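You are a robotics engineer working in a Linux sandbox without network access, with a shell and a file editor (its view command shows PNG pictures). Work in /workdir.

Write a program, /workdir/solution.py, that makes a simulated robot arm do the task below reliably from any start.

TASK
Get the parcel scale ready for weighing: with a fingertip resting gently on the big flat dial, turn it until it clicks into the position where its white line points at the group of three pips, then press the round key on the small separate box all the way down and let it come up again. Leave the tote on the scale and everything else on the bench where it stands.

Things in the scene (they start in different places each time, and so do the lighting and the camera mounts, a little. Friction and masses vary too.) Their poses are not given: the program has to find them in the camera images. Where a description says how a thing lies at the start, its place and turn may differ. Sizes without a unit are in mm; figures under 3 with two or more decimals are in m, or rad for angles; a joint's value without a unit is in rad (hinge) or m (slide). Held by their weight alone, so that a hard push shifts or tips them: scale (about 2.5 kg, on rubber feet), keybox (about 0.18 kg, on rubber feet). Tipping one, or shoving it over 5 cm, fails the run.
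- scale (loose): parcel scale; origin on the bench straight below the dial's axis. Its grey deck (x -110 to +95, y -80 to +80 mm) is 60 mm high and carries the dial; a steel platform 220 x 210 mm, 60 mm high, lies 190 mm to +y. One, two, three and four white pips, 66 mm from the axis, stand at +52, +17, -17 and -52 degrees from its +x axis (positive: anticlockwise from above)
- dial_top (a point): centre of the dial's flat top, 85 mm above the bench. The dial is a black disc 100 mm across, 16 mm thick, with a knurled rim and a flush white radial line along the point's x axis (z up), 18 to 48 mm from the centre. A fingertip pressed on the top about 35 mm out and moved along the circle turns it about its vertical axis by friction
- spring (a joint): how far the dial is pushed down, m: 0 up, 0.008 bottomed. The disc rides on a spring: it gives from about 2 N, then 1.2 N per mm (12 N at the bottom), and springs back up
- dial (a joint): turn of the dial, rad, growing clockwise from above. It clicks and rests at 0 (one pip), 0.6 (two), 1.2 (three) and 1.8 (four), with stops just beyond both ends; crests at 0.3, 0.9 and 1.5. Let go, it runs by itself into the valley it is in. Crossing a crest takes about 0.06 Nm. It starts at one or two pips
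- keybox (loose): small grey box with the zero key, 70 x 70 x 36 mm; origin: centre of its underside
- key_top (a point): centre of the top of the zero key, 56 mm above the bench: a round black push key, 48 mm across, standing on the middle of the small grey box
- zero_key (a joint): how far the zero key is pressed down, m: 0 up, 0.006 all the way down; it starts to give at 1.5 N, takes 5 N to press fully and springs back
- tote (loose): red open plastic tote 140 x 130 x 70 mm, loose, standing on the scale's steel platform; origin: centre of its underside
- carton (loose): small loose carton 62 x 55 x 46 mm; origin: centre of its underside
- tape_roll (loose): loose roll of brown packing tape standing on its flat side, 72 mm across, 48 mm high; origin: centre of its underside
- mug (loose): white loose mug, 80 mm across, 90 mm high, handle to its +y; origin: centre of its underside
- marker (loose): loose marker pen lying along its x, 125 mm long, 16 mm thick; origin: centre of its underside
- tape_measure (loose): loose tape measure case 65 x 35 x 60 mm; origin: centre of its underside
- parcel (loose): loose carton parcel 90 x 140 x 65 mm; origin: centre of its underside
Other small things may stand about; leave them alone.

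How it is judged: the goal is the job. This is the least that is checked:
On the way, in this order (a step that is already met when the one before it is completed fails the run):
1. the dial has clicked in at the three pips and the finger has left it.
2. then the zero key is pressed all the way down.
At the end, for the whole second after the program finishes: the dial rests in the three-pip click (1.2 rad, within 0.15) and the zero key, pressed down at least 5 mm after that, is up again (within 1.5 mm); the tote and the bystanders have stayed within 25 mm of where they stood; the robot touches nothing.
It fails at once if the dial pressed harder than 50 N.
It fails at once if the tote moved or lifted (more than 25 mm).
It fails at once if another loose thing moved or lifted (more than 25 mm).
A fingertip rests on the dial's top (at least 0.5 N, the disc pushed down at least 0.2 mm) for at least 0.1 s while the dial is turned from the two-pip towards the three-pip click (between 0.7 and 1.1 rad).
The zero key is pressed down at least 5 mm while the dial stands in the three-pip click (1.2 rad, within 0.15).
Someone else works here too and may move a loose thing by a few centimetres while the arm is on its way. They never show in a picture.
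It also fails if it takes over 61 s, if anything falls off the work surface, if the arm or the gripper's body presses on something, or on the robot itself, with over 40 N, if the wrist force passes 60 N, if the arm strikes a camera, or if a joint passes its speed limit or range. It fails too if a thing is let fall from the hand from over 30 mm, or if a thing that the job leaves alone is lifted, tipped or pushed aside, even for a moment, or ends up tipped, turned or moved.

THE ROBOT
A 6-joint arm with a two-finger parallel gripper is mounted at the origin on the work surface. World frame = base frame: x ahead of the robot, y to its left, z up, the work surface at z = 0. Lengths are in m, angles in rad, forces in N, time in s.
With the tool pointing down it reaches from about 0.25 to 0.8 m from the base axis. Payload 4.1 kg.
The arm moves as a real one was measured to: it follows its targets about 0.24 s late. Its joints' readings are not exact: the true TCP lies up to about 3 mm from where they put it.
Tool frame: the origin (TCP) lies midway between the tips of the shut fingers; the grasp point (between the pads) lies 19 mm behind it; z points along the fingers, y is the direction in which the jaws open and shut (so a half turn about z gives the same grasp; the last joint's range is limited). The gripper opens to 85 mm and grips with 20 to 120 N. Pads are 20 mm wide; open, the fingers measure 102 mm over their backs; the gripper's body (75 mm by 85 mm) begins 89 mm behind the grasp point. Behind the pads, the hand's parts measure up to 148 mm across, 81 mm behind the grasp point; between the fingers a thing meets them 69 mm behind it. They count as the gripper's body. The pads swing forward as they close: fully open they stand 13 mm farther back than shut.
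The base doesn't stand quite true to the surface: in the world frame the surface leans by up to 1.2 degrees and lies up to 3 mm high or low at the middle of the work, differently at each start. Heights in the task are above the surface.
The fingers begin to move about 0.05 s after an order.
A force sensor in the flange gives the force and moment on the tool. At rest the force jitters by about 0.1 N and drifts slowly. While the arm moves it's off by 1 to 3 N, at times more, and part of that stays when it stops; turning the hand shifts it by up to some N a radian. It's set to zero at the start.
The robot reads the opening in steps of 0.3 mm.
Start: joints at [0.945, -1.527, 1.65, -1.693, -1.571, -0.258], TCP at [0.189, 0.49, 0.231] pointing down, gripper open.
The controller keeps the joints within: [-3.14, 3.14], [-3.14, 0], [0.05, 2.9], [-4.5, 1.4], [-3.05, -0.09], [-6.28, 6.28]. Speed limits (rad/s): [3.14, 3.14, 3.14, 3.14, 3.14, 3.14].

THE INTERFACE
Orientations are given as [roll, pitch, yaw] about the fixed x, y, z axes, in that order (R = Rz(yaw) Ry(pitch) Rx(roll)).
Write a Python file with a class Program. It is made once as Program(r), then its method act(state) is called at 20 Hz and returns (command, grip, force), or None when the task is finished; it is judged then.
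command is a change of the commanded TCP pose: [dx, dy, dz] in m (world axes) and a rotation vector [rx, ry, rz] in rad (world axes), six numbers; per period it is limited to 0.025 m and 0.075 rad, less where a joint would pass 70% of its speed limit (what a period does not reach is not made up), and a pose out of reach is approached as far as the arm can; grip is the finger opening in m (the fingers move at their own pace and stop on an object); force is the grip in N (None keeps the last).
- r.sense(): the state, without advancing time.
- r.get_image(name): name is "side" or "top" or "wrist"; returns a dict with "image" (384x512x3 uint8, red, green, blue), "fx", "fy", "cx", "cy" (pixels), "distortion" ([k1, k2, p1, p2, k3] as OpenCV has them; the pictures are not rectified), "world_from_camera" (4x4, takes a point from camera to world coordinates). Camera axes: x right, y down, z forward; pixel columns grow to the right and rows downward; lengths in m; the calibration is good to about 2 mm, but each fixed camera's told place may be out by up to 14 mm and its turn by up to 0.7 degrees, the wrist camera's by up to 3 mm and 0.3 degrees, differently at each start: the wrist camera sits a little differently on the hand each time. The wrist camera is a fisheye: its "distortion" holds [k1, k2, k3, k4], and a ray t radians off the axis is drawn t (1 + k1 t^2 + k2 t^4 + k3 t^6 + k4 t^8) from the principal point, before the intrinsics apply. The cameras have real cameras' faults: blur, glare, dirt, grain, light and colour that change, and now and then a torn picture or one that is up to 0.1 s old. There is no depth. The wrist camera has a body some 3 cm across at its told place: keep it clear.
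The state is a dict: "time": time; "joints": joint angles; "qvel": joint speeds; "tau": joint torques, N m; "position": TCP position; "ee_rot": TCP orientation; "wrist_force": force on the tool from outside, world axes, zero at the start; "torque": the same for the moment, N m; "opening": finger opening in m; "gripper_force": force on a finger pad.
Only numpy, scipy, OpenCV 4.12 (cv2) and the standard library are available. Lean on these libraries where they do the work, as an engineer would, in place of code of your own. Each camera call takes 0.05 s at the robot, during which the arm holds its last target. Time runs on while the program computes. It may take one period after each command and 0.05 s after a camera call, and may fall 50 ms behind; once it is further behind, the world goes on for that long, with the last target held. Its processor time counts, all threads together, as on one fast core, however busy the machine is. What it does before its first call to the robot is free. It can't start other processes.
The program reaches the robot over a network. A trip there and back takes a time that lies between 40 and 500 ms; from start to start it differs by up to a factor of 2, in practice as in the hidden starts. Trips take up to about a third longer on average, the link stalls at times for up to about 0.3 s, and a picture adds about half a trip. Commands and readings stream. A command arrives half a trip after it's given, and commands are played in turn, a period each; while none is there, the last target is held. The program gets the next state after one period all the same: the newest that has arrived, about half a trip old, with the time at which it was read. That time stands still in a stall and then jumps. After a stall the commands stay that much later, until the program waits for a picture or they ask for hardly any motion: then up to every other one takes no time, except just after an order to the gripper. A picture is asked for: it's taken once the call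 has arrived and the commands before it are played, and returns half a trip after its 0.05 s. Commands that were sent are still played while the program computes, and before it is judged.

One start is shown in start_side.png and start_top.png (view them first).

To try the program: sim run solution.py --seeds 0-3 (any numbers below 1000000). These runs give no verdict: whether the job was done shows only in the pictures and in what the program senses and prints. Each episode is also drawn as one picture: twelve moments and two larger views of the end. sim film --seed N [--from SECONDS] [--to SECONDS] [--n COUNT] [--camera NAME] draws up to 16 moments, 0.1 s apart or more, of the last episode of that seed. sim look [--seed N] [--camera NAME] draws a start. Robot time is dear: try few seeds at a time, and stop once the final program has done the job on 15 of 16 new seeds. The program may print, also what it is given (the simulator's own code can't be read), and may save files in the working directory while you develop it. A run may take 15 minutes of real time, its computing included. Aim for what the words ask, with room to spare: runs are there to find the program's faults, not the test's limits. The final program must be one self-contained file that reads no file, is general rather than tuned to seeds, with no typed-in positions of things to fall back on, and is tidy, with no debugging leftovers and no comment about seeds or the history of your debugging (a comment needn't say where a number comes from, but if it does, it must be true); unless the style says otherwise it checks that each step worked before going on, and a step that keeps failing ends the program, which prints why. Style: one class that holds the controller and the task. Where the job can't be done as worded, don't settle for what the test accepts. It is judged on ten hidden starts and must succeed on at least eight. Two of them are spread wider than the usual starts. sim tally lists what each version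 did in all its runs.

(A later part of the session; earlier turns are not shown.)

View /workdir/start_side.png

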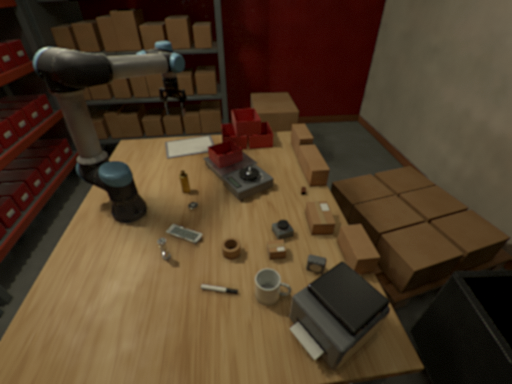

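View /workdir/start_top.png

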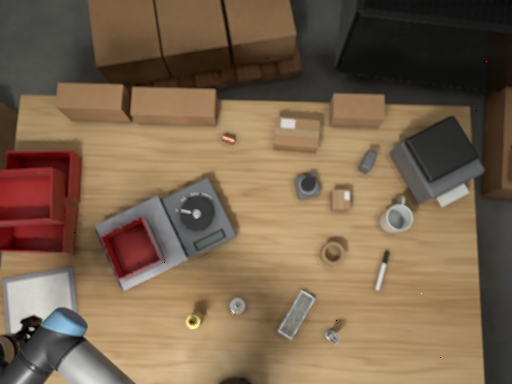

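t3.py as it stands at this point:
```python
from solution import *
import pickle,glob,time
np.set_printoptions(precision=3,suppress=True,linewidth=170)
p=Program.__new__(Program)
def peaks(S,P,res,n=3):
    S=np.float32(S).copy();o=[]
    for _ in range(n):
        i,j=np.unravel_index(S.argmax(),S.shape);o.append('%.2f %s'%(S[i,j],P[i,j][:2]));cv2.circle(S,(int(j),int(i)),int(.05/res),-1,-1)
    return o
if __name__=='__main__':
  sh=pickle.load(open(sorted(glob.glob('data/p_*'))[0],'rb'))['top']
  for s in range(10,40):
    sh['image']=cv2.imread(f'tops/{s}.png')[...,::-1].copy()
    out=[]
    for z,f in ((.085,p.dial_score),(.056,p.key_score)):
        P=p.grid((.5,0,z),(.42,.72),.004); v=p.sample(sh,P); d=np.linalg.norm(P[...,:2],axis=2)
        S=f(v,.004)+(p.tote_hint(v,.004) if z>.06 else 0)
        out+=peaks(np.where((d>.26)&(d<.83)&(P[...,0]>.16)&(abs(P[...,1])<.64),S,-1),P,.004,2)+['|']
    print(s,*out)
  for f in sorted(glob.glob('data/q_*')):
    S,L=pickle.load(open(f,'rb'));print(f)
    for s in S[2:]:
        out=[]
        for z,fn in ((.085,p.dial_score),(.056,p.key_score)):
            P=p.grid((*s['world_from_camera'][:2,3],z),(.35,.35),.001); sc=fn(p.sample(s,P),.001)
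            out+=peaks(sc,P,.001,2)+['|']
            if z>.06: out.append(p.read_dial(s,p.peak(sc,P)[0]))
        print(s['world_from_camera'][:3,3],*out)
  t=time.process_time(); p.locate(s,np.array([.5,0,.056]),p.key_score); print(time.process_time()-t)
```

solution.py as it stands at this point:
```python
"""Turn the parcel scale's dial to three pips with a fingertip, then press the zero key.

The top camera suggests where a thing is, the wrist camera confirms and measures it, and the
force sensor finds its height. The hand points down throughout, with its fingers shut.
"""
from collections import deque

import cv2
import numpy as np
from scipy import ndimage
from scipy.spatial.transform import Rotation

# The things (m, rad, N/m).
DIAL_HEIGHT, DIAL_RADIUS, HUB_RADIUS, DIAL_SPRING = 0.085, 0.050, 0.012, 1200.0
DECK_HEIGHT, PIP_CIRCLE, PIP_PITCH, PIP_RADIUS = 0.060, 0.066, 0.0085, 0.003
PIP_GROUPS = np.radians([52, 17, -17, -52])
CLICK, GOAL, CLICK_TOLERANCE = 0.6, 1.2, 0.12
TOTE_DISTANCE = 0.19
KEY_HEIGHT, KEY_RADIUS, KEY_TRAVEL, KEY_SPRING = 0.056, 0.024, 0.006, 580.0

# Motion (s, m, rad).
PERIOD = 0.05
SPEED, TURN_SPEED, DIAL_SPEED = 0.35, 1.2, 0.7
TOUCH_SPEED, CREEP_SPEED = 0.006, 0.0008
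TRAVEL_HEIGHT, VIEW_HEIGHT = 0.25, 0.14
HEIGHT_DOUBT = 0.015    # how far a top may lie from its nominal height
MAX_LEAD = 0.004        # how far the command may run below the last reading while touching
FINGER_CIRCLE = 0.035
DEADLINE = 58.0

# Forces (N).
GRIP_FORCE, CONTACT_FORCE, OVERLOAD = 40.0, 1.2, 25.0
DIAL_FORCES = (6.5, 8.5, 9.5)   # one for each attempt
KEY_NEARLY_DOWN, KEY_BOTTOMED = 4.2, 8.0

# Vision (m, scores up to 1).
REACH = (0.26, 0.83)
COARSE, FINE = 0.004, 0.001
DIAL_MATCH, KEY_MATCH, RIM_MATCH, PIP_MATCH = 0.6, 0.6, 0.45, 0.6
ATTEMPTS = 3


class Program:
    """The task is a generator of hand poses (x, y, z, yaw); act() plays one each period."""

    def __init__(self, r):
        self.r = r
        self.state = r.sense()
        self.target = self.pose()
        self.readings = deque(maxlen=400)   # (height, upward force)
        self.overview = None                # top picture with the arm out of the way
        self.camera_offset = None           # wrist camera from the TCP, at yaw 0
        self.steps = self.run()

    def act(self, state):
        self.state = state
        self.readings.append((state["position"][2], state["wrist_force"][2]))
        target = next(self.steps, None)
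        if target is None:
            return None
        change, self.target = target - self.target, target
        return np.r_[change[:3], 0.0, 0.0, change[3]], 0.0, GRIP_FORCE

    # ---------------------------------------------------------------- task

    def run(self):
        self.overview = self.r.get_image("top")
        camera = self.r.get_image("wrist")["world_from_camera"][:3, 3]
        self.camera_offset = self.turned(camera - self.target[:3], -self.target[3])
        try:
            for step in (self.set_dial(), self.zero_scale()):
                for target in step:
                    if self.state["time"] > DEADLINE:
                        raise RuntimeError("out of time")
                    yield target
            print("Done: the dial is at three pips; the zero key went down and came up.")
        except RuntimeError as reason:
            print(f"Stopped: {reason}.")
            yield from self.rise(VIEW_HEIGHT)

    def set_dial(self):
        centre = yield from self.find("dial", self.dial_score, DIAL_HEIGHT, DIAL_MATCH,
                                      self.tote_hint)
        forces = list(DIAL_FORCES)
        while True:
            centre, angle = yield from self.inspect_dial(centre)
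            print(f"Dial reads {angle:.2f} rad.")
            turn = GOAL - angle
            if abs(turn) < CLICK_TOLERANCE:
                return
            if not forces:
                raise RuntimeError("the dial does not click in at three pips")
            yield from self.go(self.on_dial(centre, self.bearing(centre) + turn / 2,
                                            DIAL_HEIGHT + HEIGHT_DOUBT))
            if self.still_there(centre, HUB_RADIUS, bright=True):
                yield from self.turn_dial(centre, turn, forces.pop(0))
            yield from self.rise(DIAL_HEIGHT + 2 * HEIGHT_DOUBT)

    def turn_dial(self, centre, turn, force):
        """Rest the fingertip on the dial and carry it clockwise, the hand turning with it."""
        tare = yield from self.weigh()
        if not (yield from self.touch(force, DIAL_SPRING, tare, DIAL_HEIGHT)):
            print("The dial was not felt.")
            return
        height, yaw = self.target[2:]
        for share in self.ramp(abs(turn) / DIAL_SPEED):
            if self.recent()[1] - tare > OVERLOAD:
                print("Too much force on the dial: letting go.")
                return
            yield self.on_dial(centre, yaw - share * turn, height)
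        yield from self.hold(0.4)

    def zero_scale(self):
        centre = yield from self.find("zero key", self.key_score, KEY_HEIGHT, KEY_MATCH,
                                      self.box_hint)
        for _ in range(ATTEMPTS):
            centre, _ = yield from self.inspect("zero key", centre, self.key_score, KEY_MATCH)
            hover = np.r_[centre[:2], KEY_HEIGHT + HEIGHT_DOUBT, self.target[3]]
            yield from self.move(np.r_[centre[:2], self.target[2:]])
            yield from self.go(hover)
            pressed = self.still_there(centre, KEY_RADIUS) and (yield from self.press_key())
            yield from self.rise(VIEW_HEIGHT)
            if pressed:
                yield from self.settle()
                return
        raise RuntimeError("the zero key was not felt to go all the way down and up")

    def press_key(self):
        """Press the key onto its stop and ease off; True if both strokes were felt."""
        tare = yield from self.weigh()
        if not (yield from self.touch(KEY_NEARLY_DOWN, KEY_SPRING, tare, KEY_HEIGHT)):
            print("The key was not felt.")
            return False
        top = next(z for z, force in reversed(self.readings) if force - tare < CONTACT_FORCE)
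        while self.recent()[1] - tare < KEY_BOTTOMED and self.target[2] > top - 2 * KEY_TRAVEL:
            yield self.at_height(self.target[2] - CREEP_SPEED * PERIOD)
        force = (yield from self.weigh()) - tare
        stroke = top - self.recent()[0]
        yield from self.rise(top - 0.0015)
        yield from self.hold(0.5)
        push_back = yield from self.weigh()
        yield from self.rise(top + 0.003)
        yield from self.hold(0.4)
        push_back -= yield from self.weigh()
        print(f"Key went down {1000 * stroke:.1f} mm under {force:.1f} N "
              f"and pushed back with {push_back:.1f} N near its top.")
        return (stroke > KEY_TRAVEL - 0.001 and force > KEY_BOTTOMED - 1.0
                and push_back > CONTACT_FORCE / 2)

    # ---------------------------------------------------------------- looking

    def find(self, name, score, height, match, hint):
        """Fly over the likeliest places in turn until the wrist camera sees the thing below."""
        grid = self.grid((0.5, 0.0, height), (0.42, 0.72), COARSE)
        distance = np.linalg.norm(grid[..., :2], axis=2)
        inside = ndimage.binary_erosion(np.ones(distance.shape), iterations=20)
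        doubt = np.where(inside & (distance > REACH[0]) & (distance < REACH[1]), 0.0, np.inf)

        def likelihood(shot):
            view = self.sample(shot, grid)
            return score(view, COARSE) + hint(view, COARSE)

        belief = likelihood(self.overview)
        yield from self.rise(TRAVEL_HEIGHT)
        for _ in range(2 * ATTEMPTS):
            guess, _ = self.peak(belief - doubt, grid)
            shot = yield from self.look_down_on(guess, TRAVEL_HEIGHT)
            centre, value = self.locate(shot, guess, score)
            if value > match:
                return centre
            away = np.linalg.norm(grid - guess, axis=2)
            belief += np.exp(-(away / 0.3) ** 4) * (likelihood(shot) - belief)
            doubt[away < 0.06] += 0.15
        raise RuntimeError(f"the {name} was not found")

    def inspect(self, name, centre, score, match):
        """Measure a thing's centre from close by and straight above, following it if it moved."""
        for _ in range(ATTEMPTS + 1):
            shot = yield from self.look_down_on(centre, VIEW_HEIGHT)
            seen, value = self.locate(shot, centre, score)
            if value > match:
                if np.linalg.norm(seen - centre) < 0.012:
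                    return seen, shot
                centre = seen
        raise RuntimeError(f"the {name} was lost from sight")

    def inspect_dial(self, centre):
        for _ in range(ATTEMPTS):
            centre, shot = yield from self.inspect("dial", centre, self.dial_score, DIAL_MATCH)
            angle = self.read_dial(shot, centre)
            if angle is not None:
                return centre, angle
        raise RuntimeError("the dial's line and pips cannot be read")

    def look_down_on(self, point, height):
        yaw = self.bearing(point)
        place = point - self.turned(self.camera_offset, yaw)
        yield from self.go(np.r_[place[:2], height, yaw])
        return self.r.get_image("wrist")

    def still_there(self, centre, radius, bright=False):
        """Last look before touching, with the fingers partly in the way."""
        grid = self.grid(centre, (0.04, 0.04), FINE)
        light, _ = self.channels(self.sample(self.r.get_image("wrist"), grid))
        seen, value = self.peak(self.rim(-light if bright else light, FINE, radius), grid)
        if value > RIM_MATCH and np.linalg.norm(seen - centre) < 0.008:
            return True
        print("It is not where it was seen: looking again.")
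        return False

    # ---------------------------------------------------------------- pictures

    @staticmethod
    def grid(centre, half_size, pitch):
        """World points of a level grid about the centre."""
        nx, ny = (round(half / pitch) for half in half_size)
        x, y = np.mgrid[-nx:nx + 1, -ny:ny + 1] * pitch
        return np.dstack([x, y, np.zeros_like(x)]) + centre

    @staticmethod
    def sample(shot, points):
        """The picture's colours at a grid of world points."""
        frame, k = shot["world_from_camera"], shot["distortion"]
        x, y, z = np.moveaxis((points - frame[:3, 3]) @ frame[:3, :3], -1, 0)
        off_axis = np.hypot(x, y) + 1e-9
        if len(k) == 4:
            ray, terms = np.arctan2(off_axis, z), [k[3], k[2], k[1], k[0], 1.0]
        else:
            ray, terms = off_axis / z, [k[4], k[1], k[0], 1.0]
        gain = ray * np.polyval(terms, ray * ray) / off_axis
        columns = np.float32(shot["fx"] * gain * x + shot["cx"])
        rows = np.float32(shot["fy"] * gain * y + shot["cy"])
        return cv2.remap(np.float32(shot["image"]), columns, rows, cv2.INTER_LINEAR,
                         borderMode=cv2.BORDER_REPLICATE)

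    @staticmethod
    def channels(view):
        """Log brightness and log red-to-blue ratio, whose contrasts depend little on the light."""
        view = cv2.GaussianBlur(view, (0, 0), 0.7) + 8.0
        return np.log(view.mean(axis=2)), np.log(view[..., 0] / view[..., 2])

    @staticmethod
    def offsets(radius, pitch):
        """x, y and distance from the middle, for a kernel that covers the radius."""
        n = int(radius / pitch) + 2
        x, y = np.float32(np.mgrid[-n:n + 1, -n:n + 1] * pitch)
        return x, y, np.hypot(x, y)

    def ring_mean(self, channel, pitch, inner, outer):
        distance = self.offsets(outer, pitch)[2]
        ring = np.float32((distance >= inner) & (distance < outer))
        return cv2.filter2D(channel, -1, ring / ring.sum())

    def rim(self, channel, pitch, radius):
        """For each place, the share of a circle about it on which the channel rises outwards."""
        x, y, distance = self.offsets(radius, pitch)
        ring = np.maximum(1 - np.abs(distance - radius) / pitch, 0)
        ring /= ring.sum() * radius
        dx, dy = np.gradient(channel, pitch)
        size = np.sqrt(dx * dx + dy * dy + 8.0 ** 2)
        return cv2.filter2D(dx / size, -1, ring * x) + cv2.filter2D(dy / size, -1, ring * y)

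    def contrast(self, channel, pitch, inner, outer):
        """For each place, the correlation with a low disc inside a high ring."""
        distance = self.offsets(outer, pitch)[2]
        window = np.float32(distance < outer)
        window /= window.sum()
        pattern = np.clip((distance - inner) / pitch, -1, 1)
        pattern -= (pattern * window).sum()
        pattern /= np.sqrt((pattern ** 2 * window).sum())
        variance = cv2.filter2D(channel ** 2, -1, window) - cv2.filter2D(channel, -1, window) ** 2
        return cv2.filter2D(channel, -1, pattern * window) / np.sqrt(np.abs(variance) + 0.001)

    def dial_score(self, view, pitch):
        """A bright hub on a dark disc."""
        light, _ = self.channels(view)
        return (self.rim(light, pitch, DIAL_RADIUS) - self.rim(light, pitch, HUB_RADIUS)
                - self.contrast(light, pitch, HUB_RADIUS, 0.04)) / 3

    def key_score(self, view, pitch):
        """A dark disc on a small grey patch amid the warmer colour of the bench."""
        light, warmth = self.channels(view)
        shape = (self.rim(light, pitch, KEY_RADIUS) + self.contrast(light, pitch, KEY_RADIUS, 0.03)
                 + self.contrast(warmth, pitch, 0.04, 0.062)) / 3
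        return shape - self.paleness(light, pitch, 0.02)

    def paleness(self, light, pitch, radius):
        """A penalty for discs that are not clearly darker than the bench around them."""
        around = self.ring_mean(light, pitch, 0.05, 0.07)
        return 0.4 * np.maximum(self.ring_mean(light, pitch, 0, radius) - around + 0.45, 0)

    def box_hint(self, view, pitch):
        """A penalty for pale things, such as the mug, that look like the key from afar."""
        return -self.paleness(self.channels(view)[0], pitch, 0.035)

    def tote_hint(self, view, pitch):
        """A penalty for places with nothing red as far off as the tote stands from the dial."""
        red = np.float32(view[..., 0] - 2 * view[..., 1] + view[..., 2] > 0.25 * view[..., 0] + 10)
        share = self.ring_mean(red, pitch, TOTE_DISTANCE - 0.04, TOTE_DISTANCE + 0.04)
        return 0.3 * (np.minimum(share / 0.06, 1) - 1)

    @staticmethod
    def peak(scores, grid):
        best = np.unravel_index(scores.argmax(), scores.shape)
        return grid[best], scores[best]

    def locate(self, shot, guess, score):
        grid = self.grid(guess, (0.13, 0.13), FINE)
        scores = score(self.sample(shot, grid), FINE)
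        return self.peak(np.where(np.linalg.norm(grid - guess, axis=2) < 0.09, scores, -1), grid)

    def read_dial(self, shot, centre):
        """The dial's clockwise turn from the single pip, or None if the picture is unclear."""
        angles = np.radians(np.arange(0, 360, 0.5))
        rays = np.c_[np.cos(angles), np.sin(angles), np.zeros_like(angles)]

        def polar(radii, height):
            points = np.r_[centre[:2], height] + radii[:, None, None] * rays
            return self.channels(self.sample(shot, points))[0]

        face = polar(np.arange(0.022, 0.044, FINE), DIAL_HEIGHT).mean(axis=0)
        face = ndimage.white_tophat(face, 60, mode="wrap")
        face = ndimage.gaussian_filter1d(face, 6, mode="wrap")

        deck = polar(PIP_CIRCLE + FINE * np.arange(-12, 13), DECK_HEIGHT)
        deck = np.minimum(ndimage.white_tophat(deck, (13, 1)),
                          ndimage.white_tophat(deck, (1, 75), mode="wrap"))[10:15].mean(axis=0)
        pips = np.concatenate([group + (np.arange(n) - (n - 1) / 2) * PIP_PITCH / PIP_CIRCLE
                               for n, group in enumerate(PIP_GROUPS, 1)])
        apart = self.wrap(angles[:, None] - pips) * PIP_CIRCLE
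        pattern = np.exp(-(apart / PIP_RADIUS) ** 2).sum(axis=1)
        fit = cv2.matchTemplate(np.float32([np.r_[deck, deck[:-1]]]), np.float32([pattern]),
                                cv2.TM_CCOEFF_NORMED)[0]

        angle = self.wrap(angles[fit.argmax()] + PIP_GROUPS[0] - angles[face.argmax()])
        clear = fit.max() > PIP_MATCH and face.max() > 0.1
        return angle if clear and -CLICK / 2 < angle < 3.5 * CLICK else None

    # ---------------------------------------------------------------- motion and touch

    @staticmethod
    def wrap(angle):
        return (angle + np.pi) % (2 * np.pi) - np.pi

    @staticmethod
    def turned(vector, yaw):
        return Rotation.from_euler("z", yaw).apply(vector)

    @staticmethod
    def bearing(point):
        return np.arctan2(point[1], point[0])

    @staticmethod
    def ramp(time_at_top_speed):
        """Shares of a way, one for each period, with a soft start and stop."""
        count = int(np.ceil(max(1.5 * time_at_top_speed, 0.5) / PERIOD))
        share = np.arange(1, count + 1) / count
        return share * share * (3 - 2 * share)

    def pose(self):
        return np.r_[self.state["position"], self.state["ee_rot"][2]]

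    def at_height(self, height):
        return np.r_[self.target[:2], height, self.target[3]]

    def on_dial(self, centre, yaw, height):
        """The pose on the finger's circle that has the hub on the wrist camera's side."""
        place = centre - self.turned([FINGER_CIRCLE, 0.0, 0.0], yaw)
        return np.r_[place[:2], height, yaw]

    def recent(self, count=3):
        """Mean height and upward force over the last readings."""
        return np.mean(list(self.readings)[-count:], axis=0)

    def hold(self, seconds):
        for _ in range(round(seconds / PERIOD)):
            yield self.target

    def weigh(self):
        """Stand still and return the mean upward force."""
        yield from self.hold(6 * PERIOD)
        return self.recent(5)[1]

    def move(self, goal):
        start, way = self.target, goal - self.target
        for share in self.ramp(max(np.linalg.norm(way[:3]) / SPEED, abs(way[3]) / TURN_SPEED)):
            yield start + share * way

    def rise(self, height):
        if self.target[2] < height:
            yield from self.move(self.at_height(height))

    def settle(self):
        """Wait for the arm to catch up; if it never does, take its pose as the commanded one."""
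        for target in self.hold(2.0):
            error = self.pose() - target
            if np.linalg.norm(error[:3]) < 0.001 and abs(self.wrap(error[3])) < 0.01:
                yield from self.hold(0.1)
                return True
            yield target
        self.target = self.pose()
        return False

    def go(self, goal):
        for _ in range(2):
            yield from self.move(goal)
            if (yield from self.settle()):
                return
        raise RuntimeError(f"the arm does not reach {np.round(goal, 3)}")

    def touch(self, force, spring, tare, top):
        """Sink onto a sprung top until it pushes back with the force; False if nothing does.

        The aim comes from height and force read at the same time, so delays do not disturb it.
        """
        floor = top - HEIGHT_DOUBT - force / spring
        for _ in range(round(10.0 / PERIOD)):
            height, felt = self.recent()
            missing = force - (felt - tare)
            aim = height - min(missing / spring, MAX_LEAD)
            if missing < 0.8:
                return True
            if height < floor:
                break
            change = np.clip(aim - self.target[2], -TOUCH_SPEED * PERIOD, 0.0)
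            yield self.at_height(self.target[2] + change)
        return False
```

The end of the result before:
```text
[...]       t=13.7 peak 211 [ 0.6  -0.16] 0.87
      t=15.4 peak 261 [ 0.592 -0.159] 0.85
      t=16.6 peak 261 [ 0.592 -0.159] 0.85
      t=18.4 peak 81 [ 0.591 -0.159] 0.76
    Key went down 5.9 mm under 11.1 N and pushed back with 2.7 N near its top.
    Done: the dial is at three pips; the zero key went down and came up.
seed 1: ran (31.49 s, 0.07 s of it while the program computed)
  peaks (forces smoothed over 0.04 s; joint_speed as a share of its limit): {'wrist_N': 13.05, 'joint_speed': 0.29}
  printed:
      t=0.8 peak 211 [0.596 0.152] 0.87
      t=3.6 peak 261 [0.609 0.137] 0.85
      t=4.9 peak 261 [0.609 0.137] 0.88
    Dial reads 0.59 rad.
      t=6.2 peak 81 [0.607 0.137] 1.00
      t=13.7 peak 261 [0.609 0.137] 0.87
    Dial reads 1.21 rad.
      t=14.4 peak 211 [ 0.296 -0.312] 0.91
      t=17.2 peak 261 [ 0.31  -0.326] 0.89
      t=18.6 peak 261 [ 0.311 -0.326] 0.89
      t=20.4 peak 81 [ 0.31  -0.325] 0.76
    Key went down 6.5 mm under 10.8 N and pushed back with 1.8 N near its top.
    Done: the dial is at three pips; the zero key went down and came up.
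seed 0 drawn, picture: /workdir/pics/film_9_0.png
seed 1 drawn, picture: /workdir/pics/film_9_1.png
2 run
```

```bash
cd /workdir; cat > plot.py <<'E'
import pickle,glob,sys,cv2,numpy as np
R=[]
for f in sorted(glob.glob('data/r_*'))[-int(sys.argv[1]):]:
    S,L=pickle.load(open(f,'rb')); im=np.full((260,1300,3),255,'u1')
    for F in (0,5,10): cv2.line(im,(0,180-F*12),(1300,180-F*12),(200,200,200))
    for t in range(0,45,5): cv2.line(im,(t*32,0),(t*32,260),(200,200,200))
    for y,c in ((180-L[:,10]*12,(0,0,255)),(180-L[:,8]*12,(0,200,0)),(180-L[:,9]*12,(200,200,0)),(250-(L[:,7]-.04)*3000,(0,0,0))):
        cv2.polylines(im,[np.int32(np.c_[L[:,0]*32,y])],False,c)
    R.append(im)
cv2.imwrite('m.png',np.vstack(R))
E
python3 plot.py 3
```

View /workdir/m.png

View /workdir/pics/film_9_1.png

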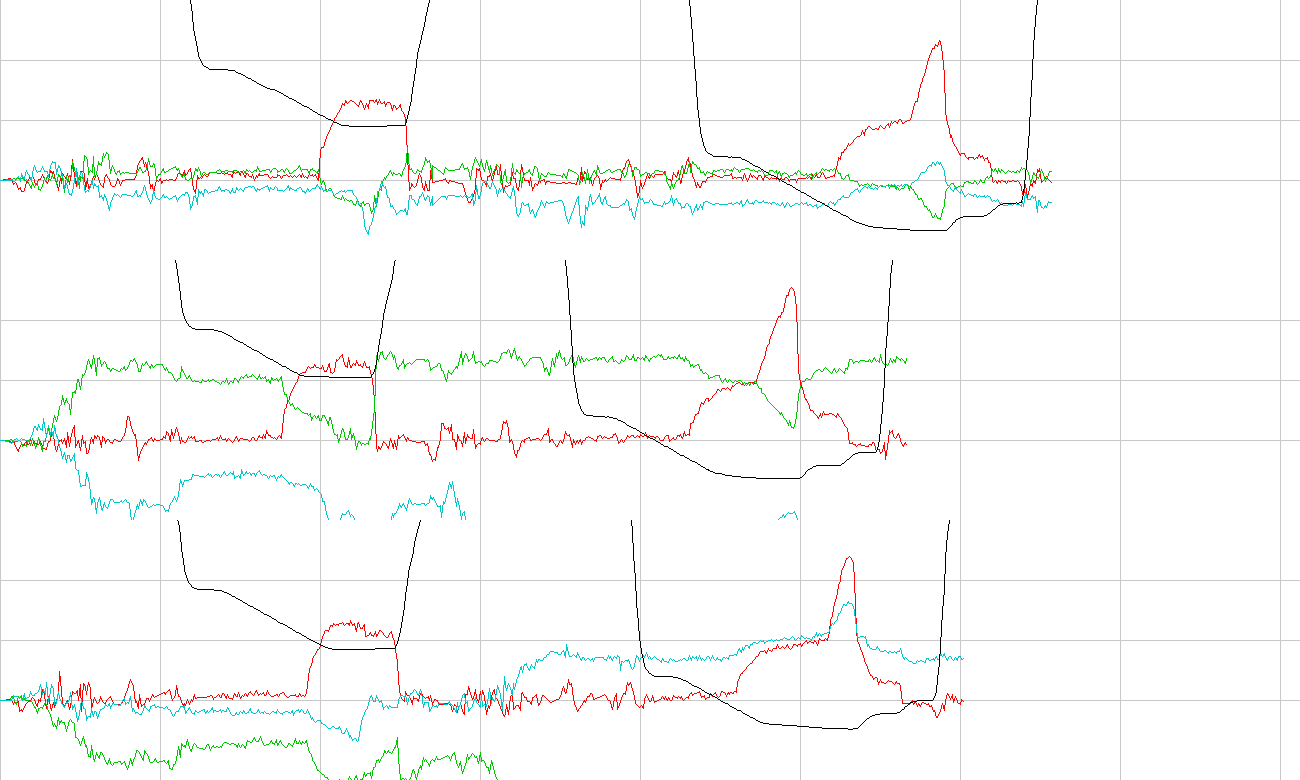

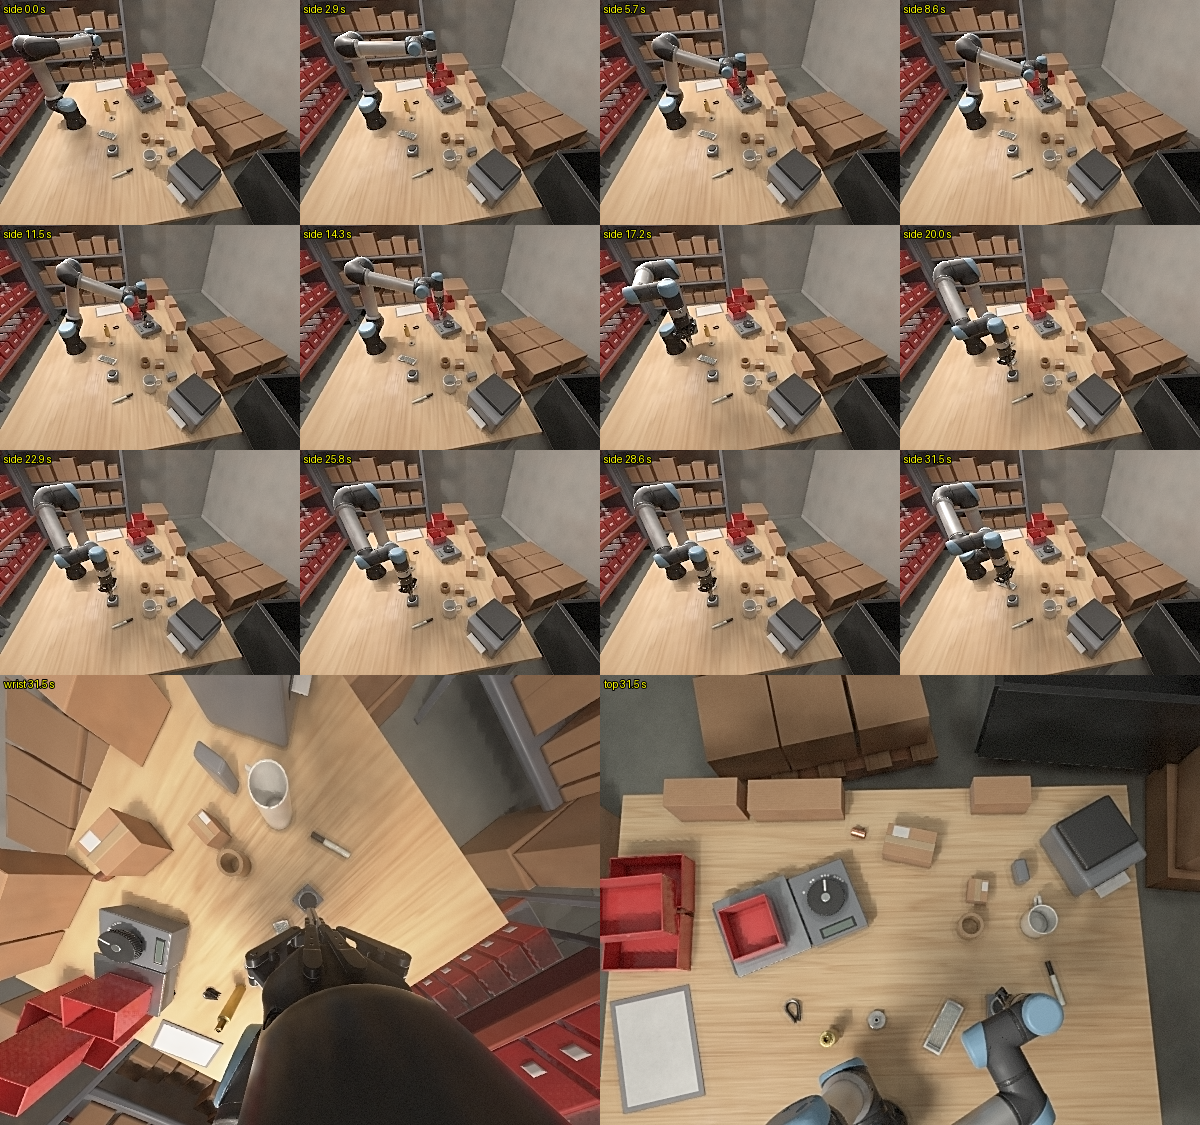

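```bash
cd /workdir; python3 - <<'E'
s=open('solution.py').read()
def rep(a,b):
    global s
    assert s.count(a)==1,a
    s=s.replace(a,b)
a=s.index('    def inspect(self'); b=s.index('    def still_there')
s=s[:a]+'''    def inspect(self, name, centre, score, match, read=None):
        """A thing's centre, and its reading if it has one, from close above.

        The camera follows a thing that has moved, and steps aside to get round glare or dirt.
        """
        for aside in VIEW_SHIFTS:
            shot = yield from self.look_down_on(centre, VIEW_HEIGHT, aside)
            seen, value = self.locate(shot, centre, score)
            if value < match:
                continue
            steady, centre = np.linalg.norm(seen - centre) < 0.012, seen
            reading = read(shot, centre) if read else None
            if steady and (read is None or reading is not None):
                return centre, reading
        raise RuntimeError(f"the {name} cannot be seen clearly")

    def look_down_on(self, point, height, aside=0.0):
        yaw = self.bearing(point)
        place = point - self.turned(self.camera_offset + [0.0, aside, 0.0], yaw)
        yield from self.go(np.r_[place[:2], height, yaw])
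        return self.r.get_image("wrist")

'''+s[b:]
rep('yield from self.inspect_dial(centre)','''yield from self.inspect("dial", centre, self.dial_score, DIAL_MATCH,
                                                    self.read_dial)''')
rep('COARSE, FINE = 0.004, 0.001\n','COARSE, FINE = 0.004, 0.001\nVIEW_SHIFTS = (0.0, 0.0, 0.025, -0.025, 0.045, -0.045)\n')
rep('0.6, 0.6, 0.45, 0.6','0.6, 0.64, 0.45, 0.55')
rep('0.6, 1.2, 0.12','0.6, 1.2, 0.15')
rep('''            if missing < 0.8:
''','''            if missing < 0.8 and (yield from self.weigh()) - tare > force - 1.2:
''')
open('solution.py','w').write(s)
E
cat solution.py wrap.txt | sed 's/        clear = fit.max/        print("  pips %.2f line %.2f"%(fit.max(),face.max()))\n&/' > dev.py; sim run dev.py --seeds 22-25; sim run dev.py --seeds 13;  sim run dev.py --seeds 34; python3 plot.py 6
```

```text
seed 22: ran (35.18 s, 0.07 s of it while the program computed)
  peaks (forces smoothed over 0.04 s; joint_speed as a share of its limit): {'wrist_N': 12.18, 'joint_speed': 0.37}
  printed:
      t=0.8 peak 211 [0.636 0.02 ] 0.72
      t=4.1 peak 261 [0.638 0.025] 0.85
      t=5.6 peak 261 [0.638 0.026] 0.86
      pips 0.94 line 0.91
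    Dial reads 0.04 rad.
      t=7.2 peak 81 [0.64  0.028] 1.00
      t=16.9 peak 261 [0.638 0.026] 0.87
      pips 0.94 line 0.95
    Dial reads 1.20 rad.
      t=17.6 peak 211 [ 0.576 -0.224] 0.91
      t=19.4 peak 261 [ 0.58  -0.216] 0.85
      t=20.7 peak 261 [ 0.581 -0.216] 0.82
      t=22.6 peak 81 [ 0.582 -0.215] 0.75
    Key went down 6.4 mm under 10.2 N and pushed back with 2.5 N near its top.
    Done: the dial is at three pips; the zero key went down and came up.
seed 23: ran (31.07 s, 0.13 s of it while the program computed)
  peaks (forces smoothed over 0.04 s; joint_speed as a share of its limit): {'wrist_N': 11.41, 'joint_speed': 0.28}
  printed:
      t=0.7 peak 211 [0.568 0.016] 0.85
      t=3.8 peak 261 [0.567 0.025] 0.86
      t=5.2 peak 261 [0.567 0.024] 0.88
      pips 0.81 line 0.67
    Dial reads 0.62 rad.
      t=6.4 peak 81 [0.568 0.023] 1.00
      t=14.3 peak 261 [0.567 0.024] 0.86
      pips 0.82 line 0.64
    Dial reads 1.20 rad.
      t=15.0 peak 211 [ 0.648 -0.196] 0.70
      t=16.6 peak 261 [ 0.649 -0.187] 0.79
      t=17.9 peak 261 [ 0.65  -0.187] 0.81
      t=19.9 peak 81 [ 0.65  -0.187] 0.81
    Key went down 6.5 mm under 10.0 N and pushed back with 2.0 N near its top.
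    Done: the dial is at three pips; the zero key went down and came up.
seed 24: ran (30.86 s, 0.08 s of it while the program computed)
  peaks (forces smoothed over 0.04 s; joint_speed as a share of its limit): {'wrist_N': 7.67, 'joint_speed': 0.38}
  printed:
      t=0.7 peak 211 [0.488 0.144] 0.78
      t=3.3 peak 261 [0.498 0.134] 0.84
      t=4.6 peak 261 [0.499 0.134] 0.81
      pips 0.83 line 0.59
    Dial reads 0.04 rad.
      t=6.0 peak 81 [0.497 0.136] 1.00
      t=15.1 peak 261 [0.499 0.134] 0.84
      pips 0.83 line 0.68
    Dial reads 1.20 rad.
      t=15.8 peak 211 [ 0.484 -0.336] 0.89
      t=18.2 peak 261 [ 0.501 -0.351] 0.78
      t=19.5 peak 261 [ 0.501 -0.352] 0.69
      t=21.5 peak 81 [ 0.497 -0.387] 0.60
    It is not where it was seen: looking again.
      t=23.3 peak 261 [ 0.501 -0.352] 0.70
      t=25.1 peak 81 [ 0.497 -0.387] 0.59
    It is not where it was seen: looking again.
      t=26.8 peak 261 [ 0.501 -0.352] 0.70
      t=28.8 peak 81 [ 0.497 -0.387] 0.59
    It is not where it was seen: looking again.
    Stopped: the zero key was not felt to go all the way down and up.
seed 25: ran (31.23 s, 0.13 s of it while the program computed)
  peaks (forces smoothed over 0.04 s; joint_speed as a share of its limit): {'wrist_N': 11.27, 'joint_speed': 0.35}
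  printed:
      t=0.7 peak 211 [ 0.444 -0.104] 0.85
      t=4.1 peak 261 [ 0.456 -0.096] 0.81
      t=5.4 peak 261 [ 0.456 -0.096] 0.84
      pips 0.86 line 0.97
    Dial reads 0.64 rad.
      t=6.7 peak 81 [ 0.457 -0.098] 1.00
      t=14.2 peak 261 [ 0.456 -0.096] 0.84
      pips 0.88 line 0.95
    Dial reads 1.20 rad.
      t=14.9 peak 211 [ 0.488 -0.356] 0.80
      t=16.6 peak 261 [ 0.499 -0.352] 0.85
      t=18.1 peak 261 [ 0.5   -0.352] 0.82
      t=19.9 peak 81 [ 0.5   -0.351] 0.76
    Key went down 6.6 mm under 10.1 N and pushed back with 2.0 N near its top.
    Done: the dial is at three pips; the zero key went down and came up.
seed 22 drawn, picture: /workdir/pics/film_13_22.png
seed 23 drawn, picture: /workdir/pics/film_13_23.png
seed 24 drawn, picture: /workdir/pics/film_13_24.png
seed 25 drawn, picture: /workdir/pics/film_13_25.png
4 run
seed 13: ran (34.23 s, 0.06 s of it while the program computed)
  peaks (forces smoothed over 0.04 s; joint_speed as a share of its limit): {'wrist_N': 12.49, 'joint_speed': 0.36}
  printed:
      t=0.8 peak 211 [0.66  0.152] 0.75
      t=3.8 peak 261 [0.639 0.138] 0.86
      t=5.2 peak 261 [0.639 0.138] 0.82
      pips 0.96 line 0.79
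    Dial reads -0.01 rad.
      t=6.7 peak 81 [0.639 0.141] 1.00
      t=16.3 peak 261 [0.639 0.138] 0.82
      pips 0.96 line 1.01
    Dial reads 1.19 rad.
      t=17.0 peak 211 [ 0.564 -0.188] 0.88
      t=19.1 peak 261 [ 0.543 -0.199] 0.88
      t=20.5 peak 261 [ 0.543 -0.199] 0.88
      t=22.5 peak 81 [ 0.543 -0.198] 0.80
    Key went down 5.4 mm under 10.5 N and pushed back with 2.5 N near its top.
    Done: the dial is at three pips; the zero key went down and came up.
seed 13 drawn, picture: /workdir/pics/film_14_13.png
1 run
seed 34: ran (34.98 s, 0.22 s of it while the program computed)
  peaks (forces smoothed over 0.04 s; joint_speed as a share of its limit): {'wrist_N': 11.48, 'joint_speed': 0.39}
  printed:
      t=0.8 peak 211 [ 0.496 -0.008] 0.77
      t=3.9 peak 261 [0.497 0.007] 0.88
      t=5.4 peak 261 [0.498 0.007] 0.88
      pips 0.97 line 1.03
    Dial reads 0.03 rad.
      t=7.0 peak 81 [0.498 0.005] 1.00
      t=16.7 peak 261 [0.498 0.007] 0.88
      pips 0.97 line 1.01
    Dial reads 1.24 rad.
      t=17.4 peak 211 [ 0.34  -0.408] 0.87
      t=19.9 peak 261 [ 0.34  -0.393] 0.82
      t=21.4 peak 261 [ 0.34  -0.392] 0.78
      t=23.2 peak 81 [ 0.342 -0.393] 0.69
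    Key went down 6.0 mm under 9.9 N and pushed back with 2.3 N near its top.
    Done: the dial is at three pips; the zero key went down and came up.
seed 34 drawn, picture: /workdir/pics/film_15_34.png
1 run
```

```bash
cd /workdir; cp m.png f.png; cat > t5.py <<'E'
from solution import *
import pickle,glob
p=Program.__new__(Program);R=[]
for f in sorted(glob.glob('data/r_*')):
    S,L=pickle.load(open(f,'rb')); c=np.r_[S[-1]['st']['position'][:2],.056]
    R.append(np.vstack([p.sample(s,p.grid(c,(.06,.06),.0006))[::-1,::-1,::-1] for s in S[-2:]]))
cv2.imwrite('m.png',np.uint8(np.hstack(R)))
E
python3 t5.py
```

View /workdir/m.png

View /workdir/f.png

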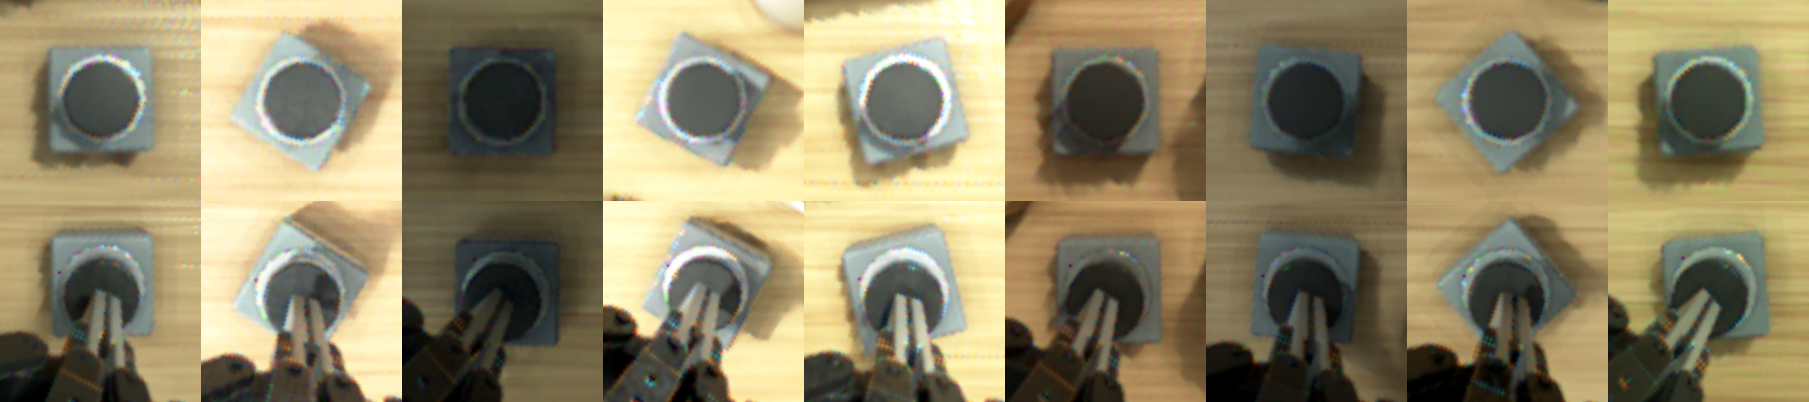

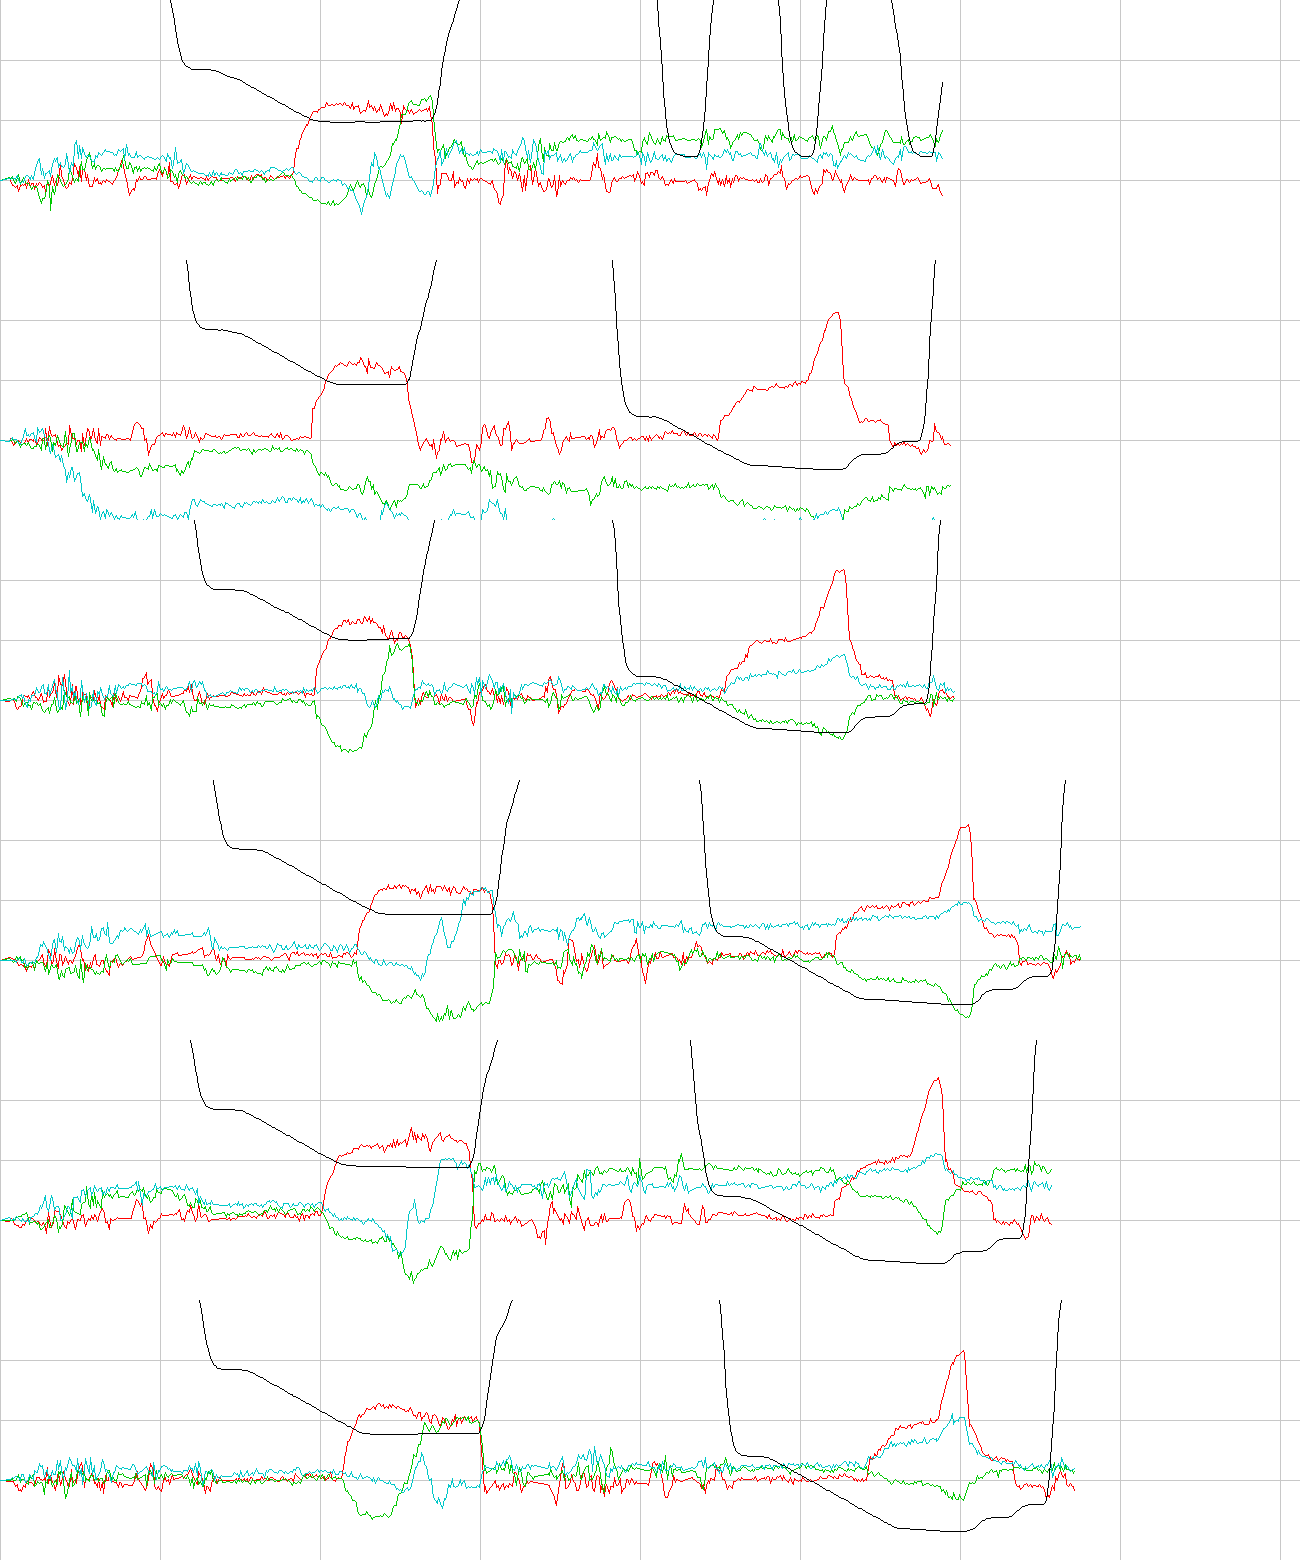

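```bash
cd /workdir; python3 - <<'E'
s=open('solution.py').read()
def rep(a,b):
    global s
    assert s.count(a)==1,a
    s=s.replace(a,b)
rep('''        grid = self.grid(centre, (0.04, 0.04), FINE)
        light, _ = self.channels(self.sample(self.r.get_image("wrist"), grid))
        seen, value = self.peak(self.rim(-light if bright else light, FINE, radius), grid)
''','''        def outline(view, pitch):
            light, _ = self.channels(view)
            return self.rim(-light if bright else light, pitch, radius)

        seen, value = self.locate(self.r.get_image("wrist"), centre, outline, within=0.025)
''')
a=s.index('    def locate'); b=s.index('    def read_dial')
s=s[:a]+'''    def locate(self, shot, guess, score, within=0.09):
        """The best place near the guess and its score; the margin leaves room for the filters."""
        grid = self.grid(guess, (within + 0.07,) * 2, FINE)
        scores = score(self.sample(shot, grid), FINE)
        return self.peak(np.where(np.linalg.norm(grid - guess, axis=2) < within, scores, -1), grid)

'''+s[b:]
rep('40.0, 1.2, 25.0','40.0, 1.0, 25.0')
rep('(6.5, 8.5, 9.5)','(7.0, 8.5, 9.5)')
open('solution.py','w').write(s)
E
cat > t6.py <<'E'
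from t3 import *
import io,contextlib,types
rng=np.random.default_rng(0)
for f in sorted(glob.glob('data/r_*')):
    S,L=pickle.load(open(f,'rb')); c=np.r_[S[-1]['st']['position'][:2],.056]
    p.r=types.SimpleNamespace(get_image=lambda n:S[-1])
    with contextlib.redirect_stdout(io.StringIO()):
        ok=p.still_there(c,.024); bad=sum(p.still_there(c+p.turned([rng.uniform(.015,.05),0,0],rng.uniform(0,7)),.024) for _ in range(40))
    out=[]
    for s in S[-3:-1]:
        g=p.grid(c,(.16,.16),.001); v=p.sample(s,g); l,w=p.channels(v); sc=p.key_score(v,.001); ij=np.unravel_index(sc.argmax(),sc.shape)
        out.append(np.array([sc[ij],p.rim(l,.001,.024)[ij],p.contrast(l,.001,.024,.03)[ij],p.contrast(w,.001,.04,.062)[ij]]))
    worst=0
    for s in S[2:]:
        o=np.r_[s['world_from_camera'][:2,3],.056]; g=p.grid(o,(.24,.24),.001); sc=p.key_score(p.sample(s,g),.001)
        worst=max(worst,sc[(np.linalg.norm(g-c,axis=2)>.03)&(np.linalg.norm(g-o,axis=2)<.17)].max())
    print(ok,bad,*out,'distractor %.2f'%worst)
E
python3 t6.py
```

```text
True 0 [0.818 0.908 0.714 0.831] [0.769 0.81  0.706 0.792] distractor 0.53
True 1 [0.852 0.979 0.844 0.731] [0.847 0.982 0.834 0.726] distractor 0.42
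True 1 [0.889 0.975 0.856 0.836] [0.887 0.977 0.862 0.823] distractor 0.49
False 0 [0.433 0.586 0.477 0.564] [0.697 0.749 0.692 0.651] distractor 0.55
True 0 [0.789 0.943 0.771 0.652] [0.806 0.985 0.768 0.664] distractor 0.38
True 1 [0.847 0.966 0.79  0.785] [0.816 0.971 0.706 0.771] distractor 0.66
True 0 [0.853 0.967 0.767 0.824] [0.82  0.95  0.714 0.797] distractor 0.49
True 0 [0.878 0.979 0.825 0.829] [0.882 0.986 0.839 0.821] distractor 0.44
True 0 [0.82  0.963 0.713 0.784] [0.779 0.895 0.671 0.77 ] distractor 0.48
```

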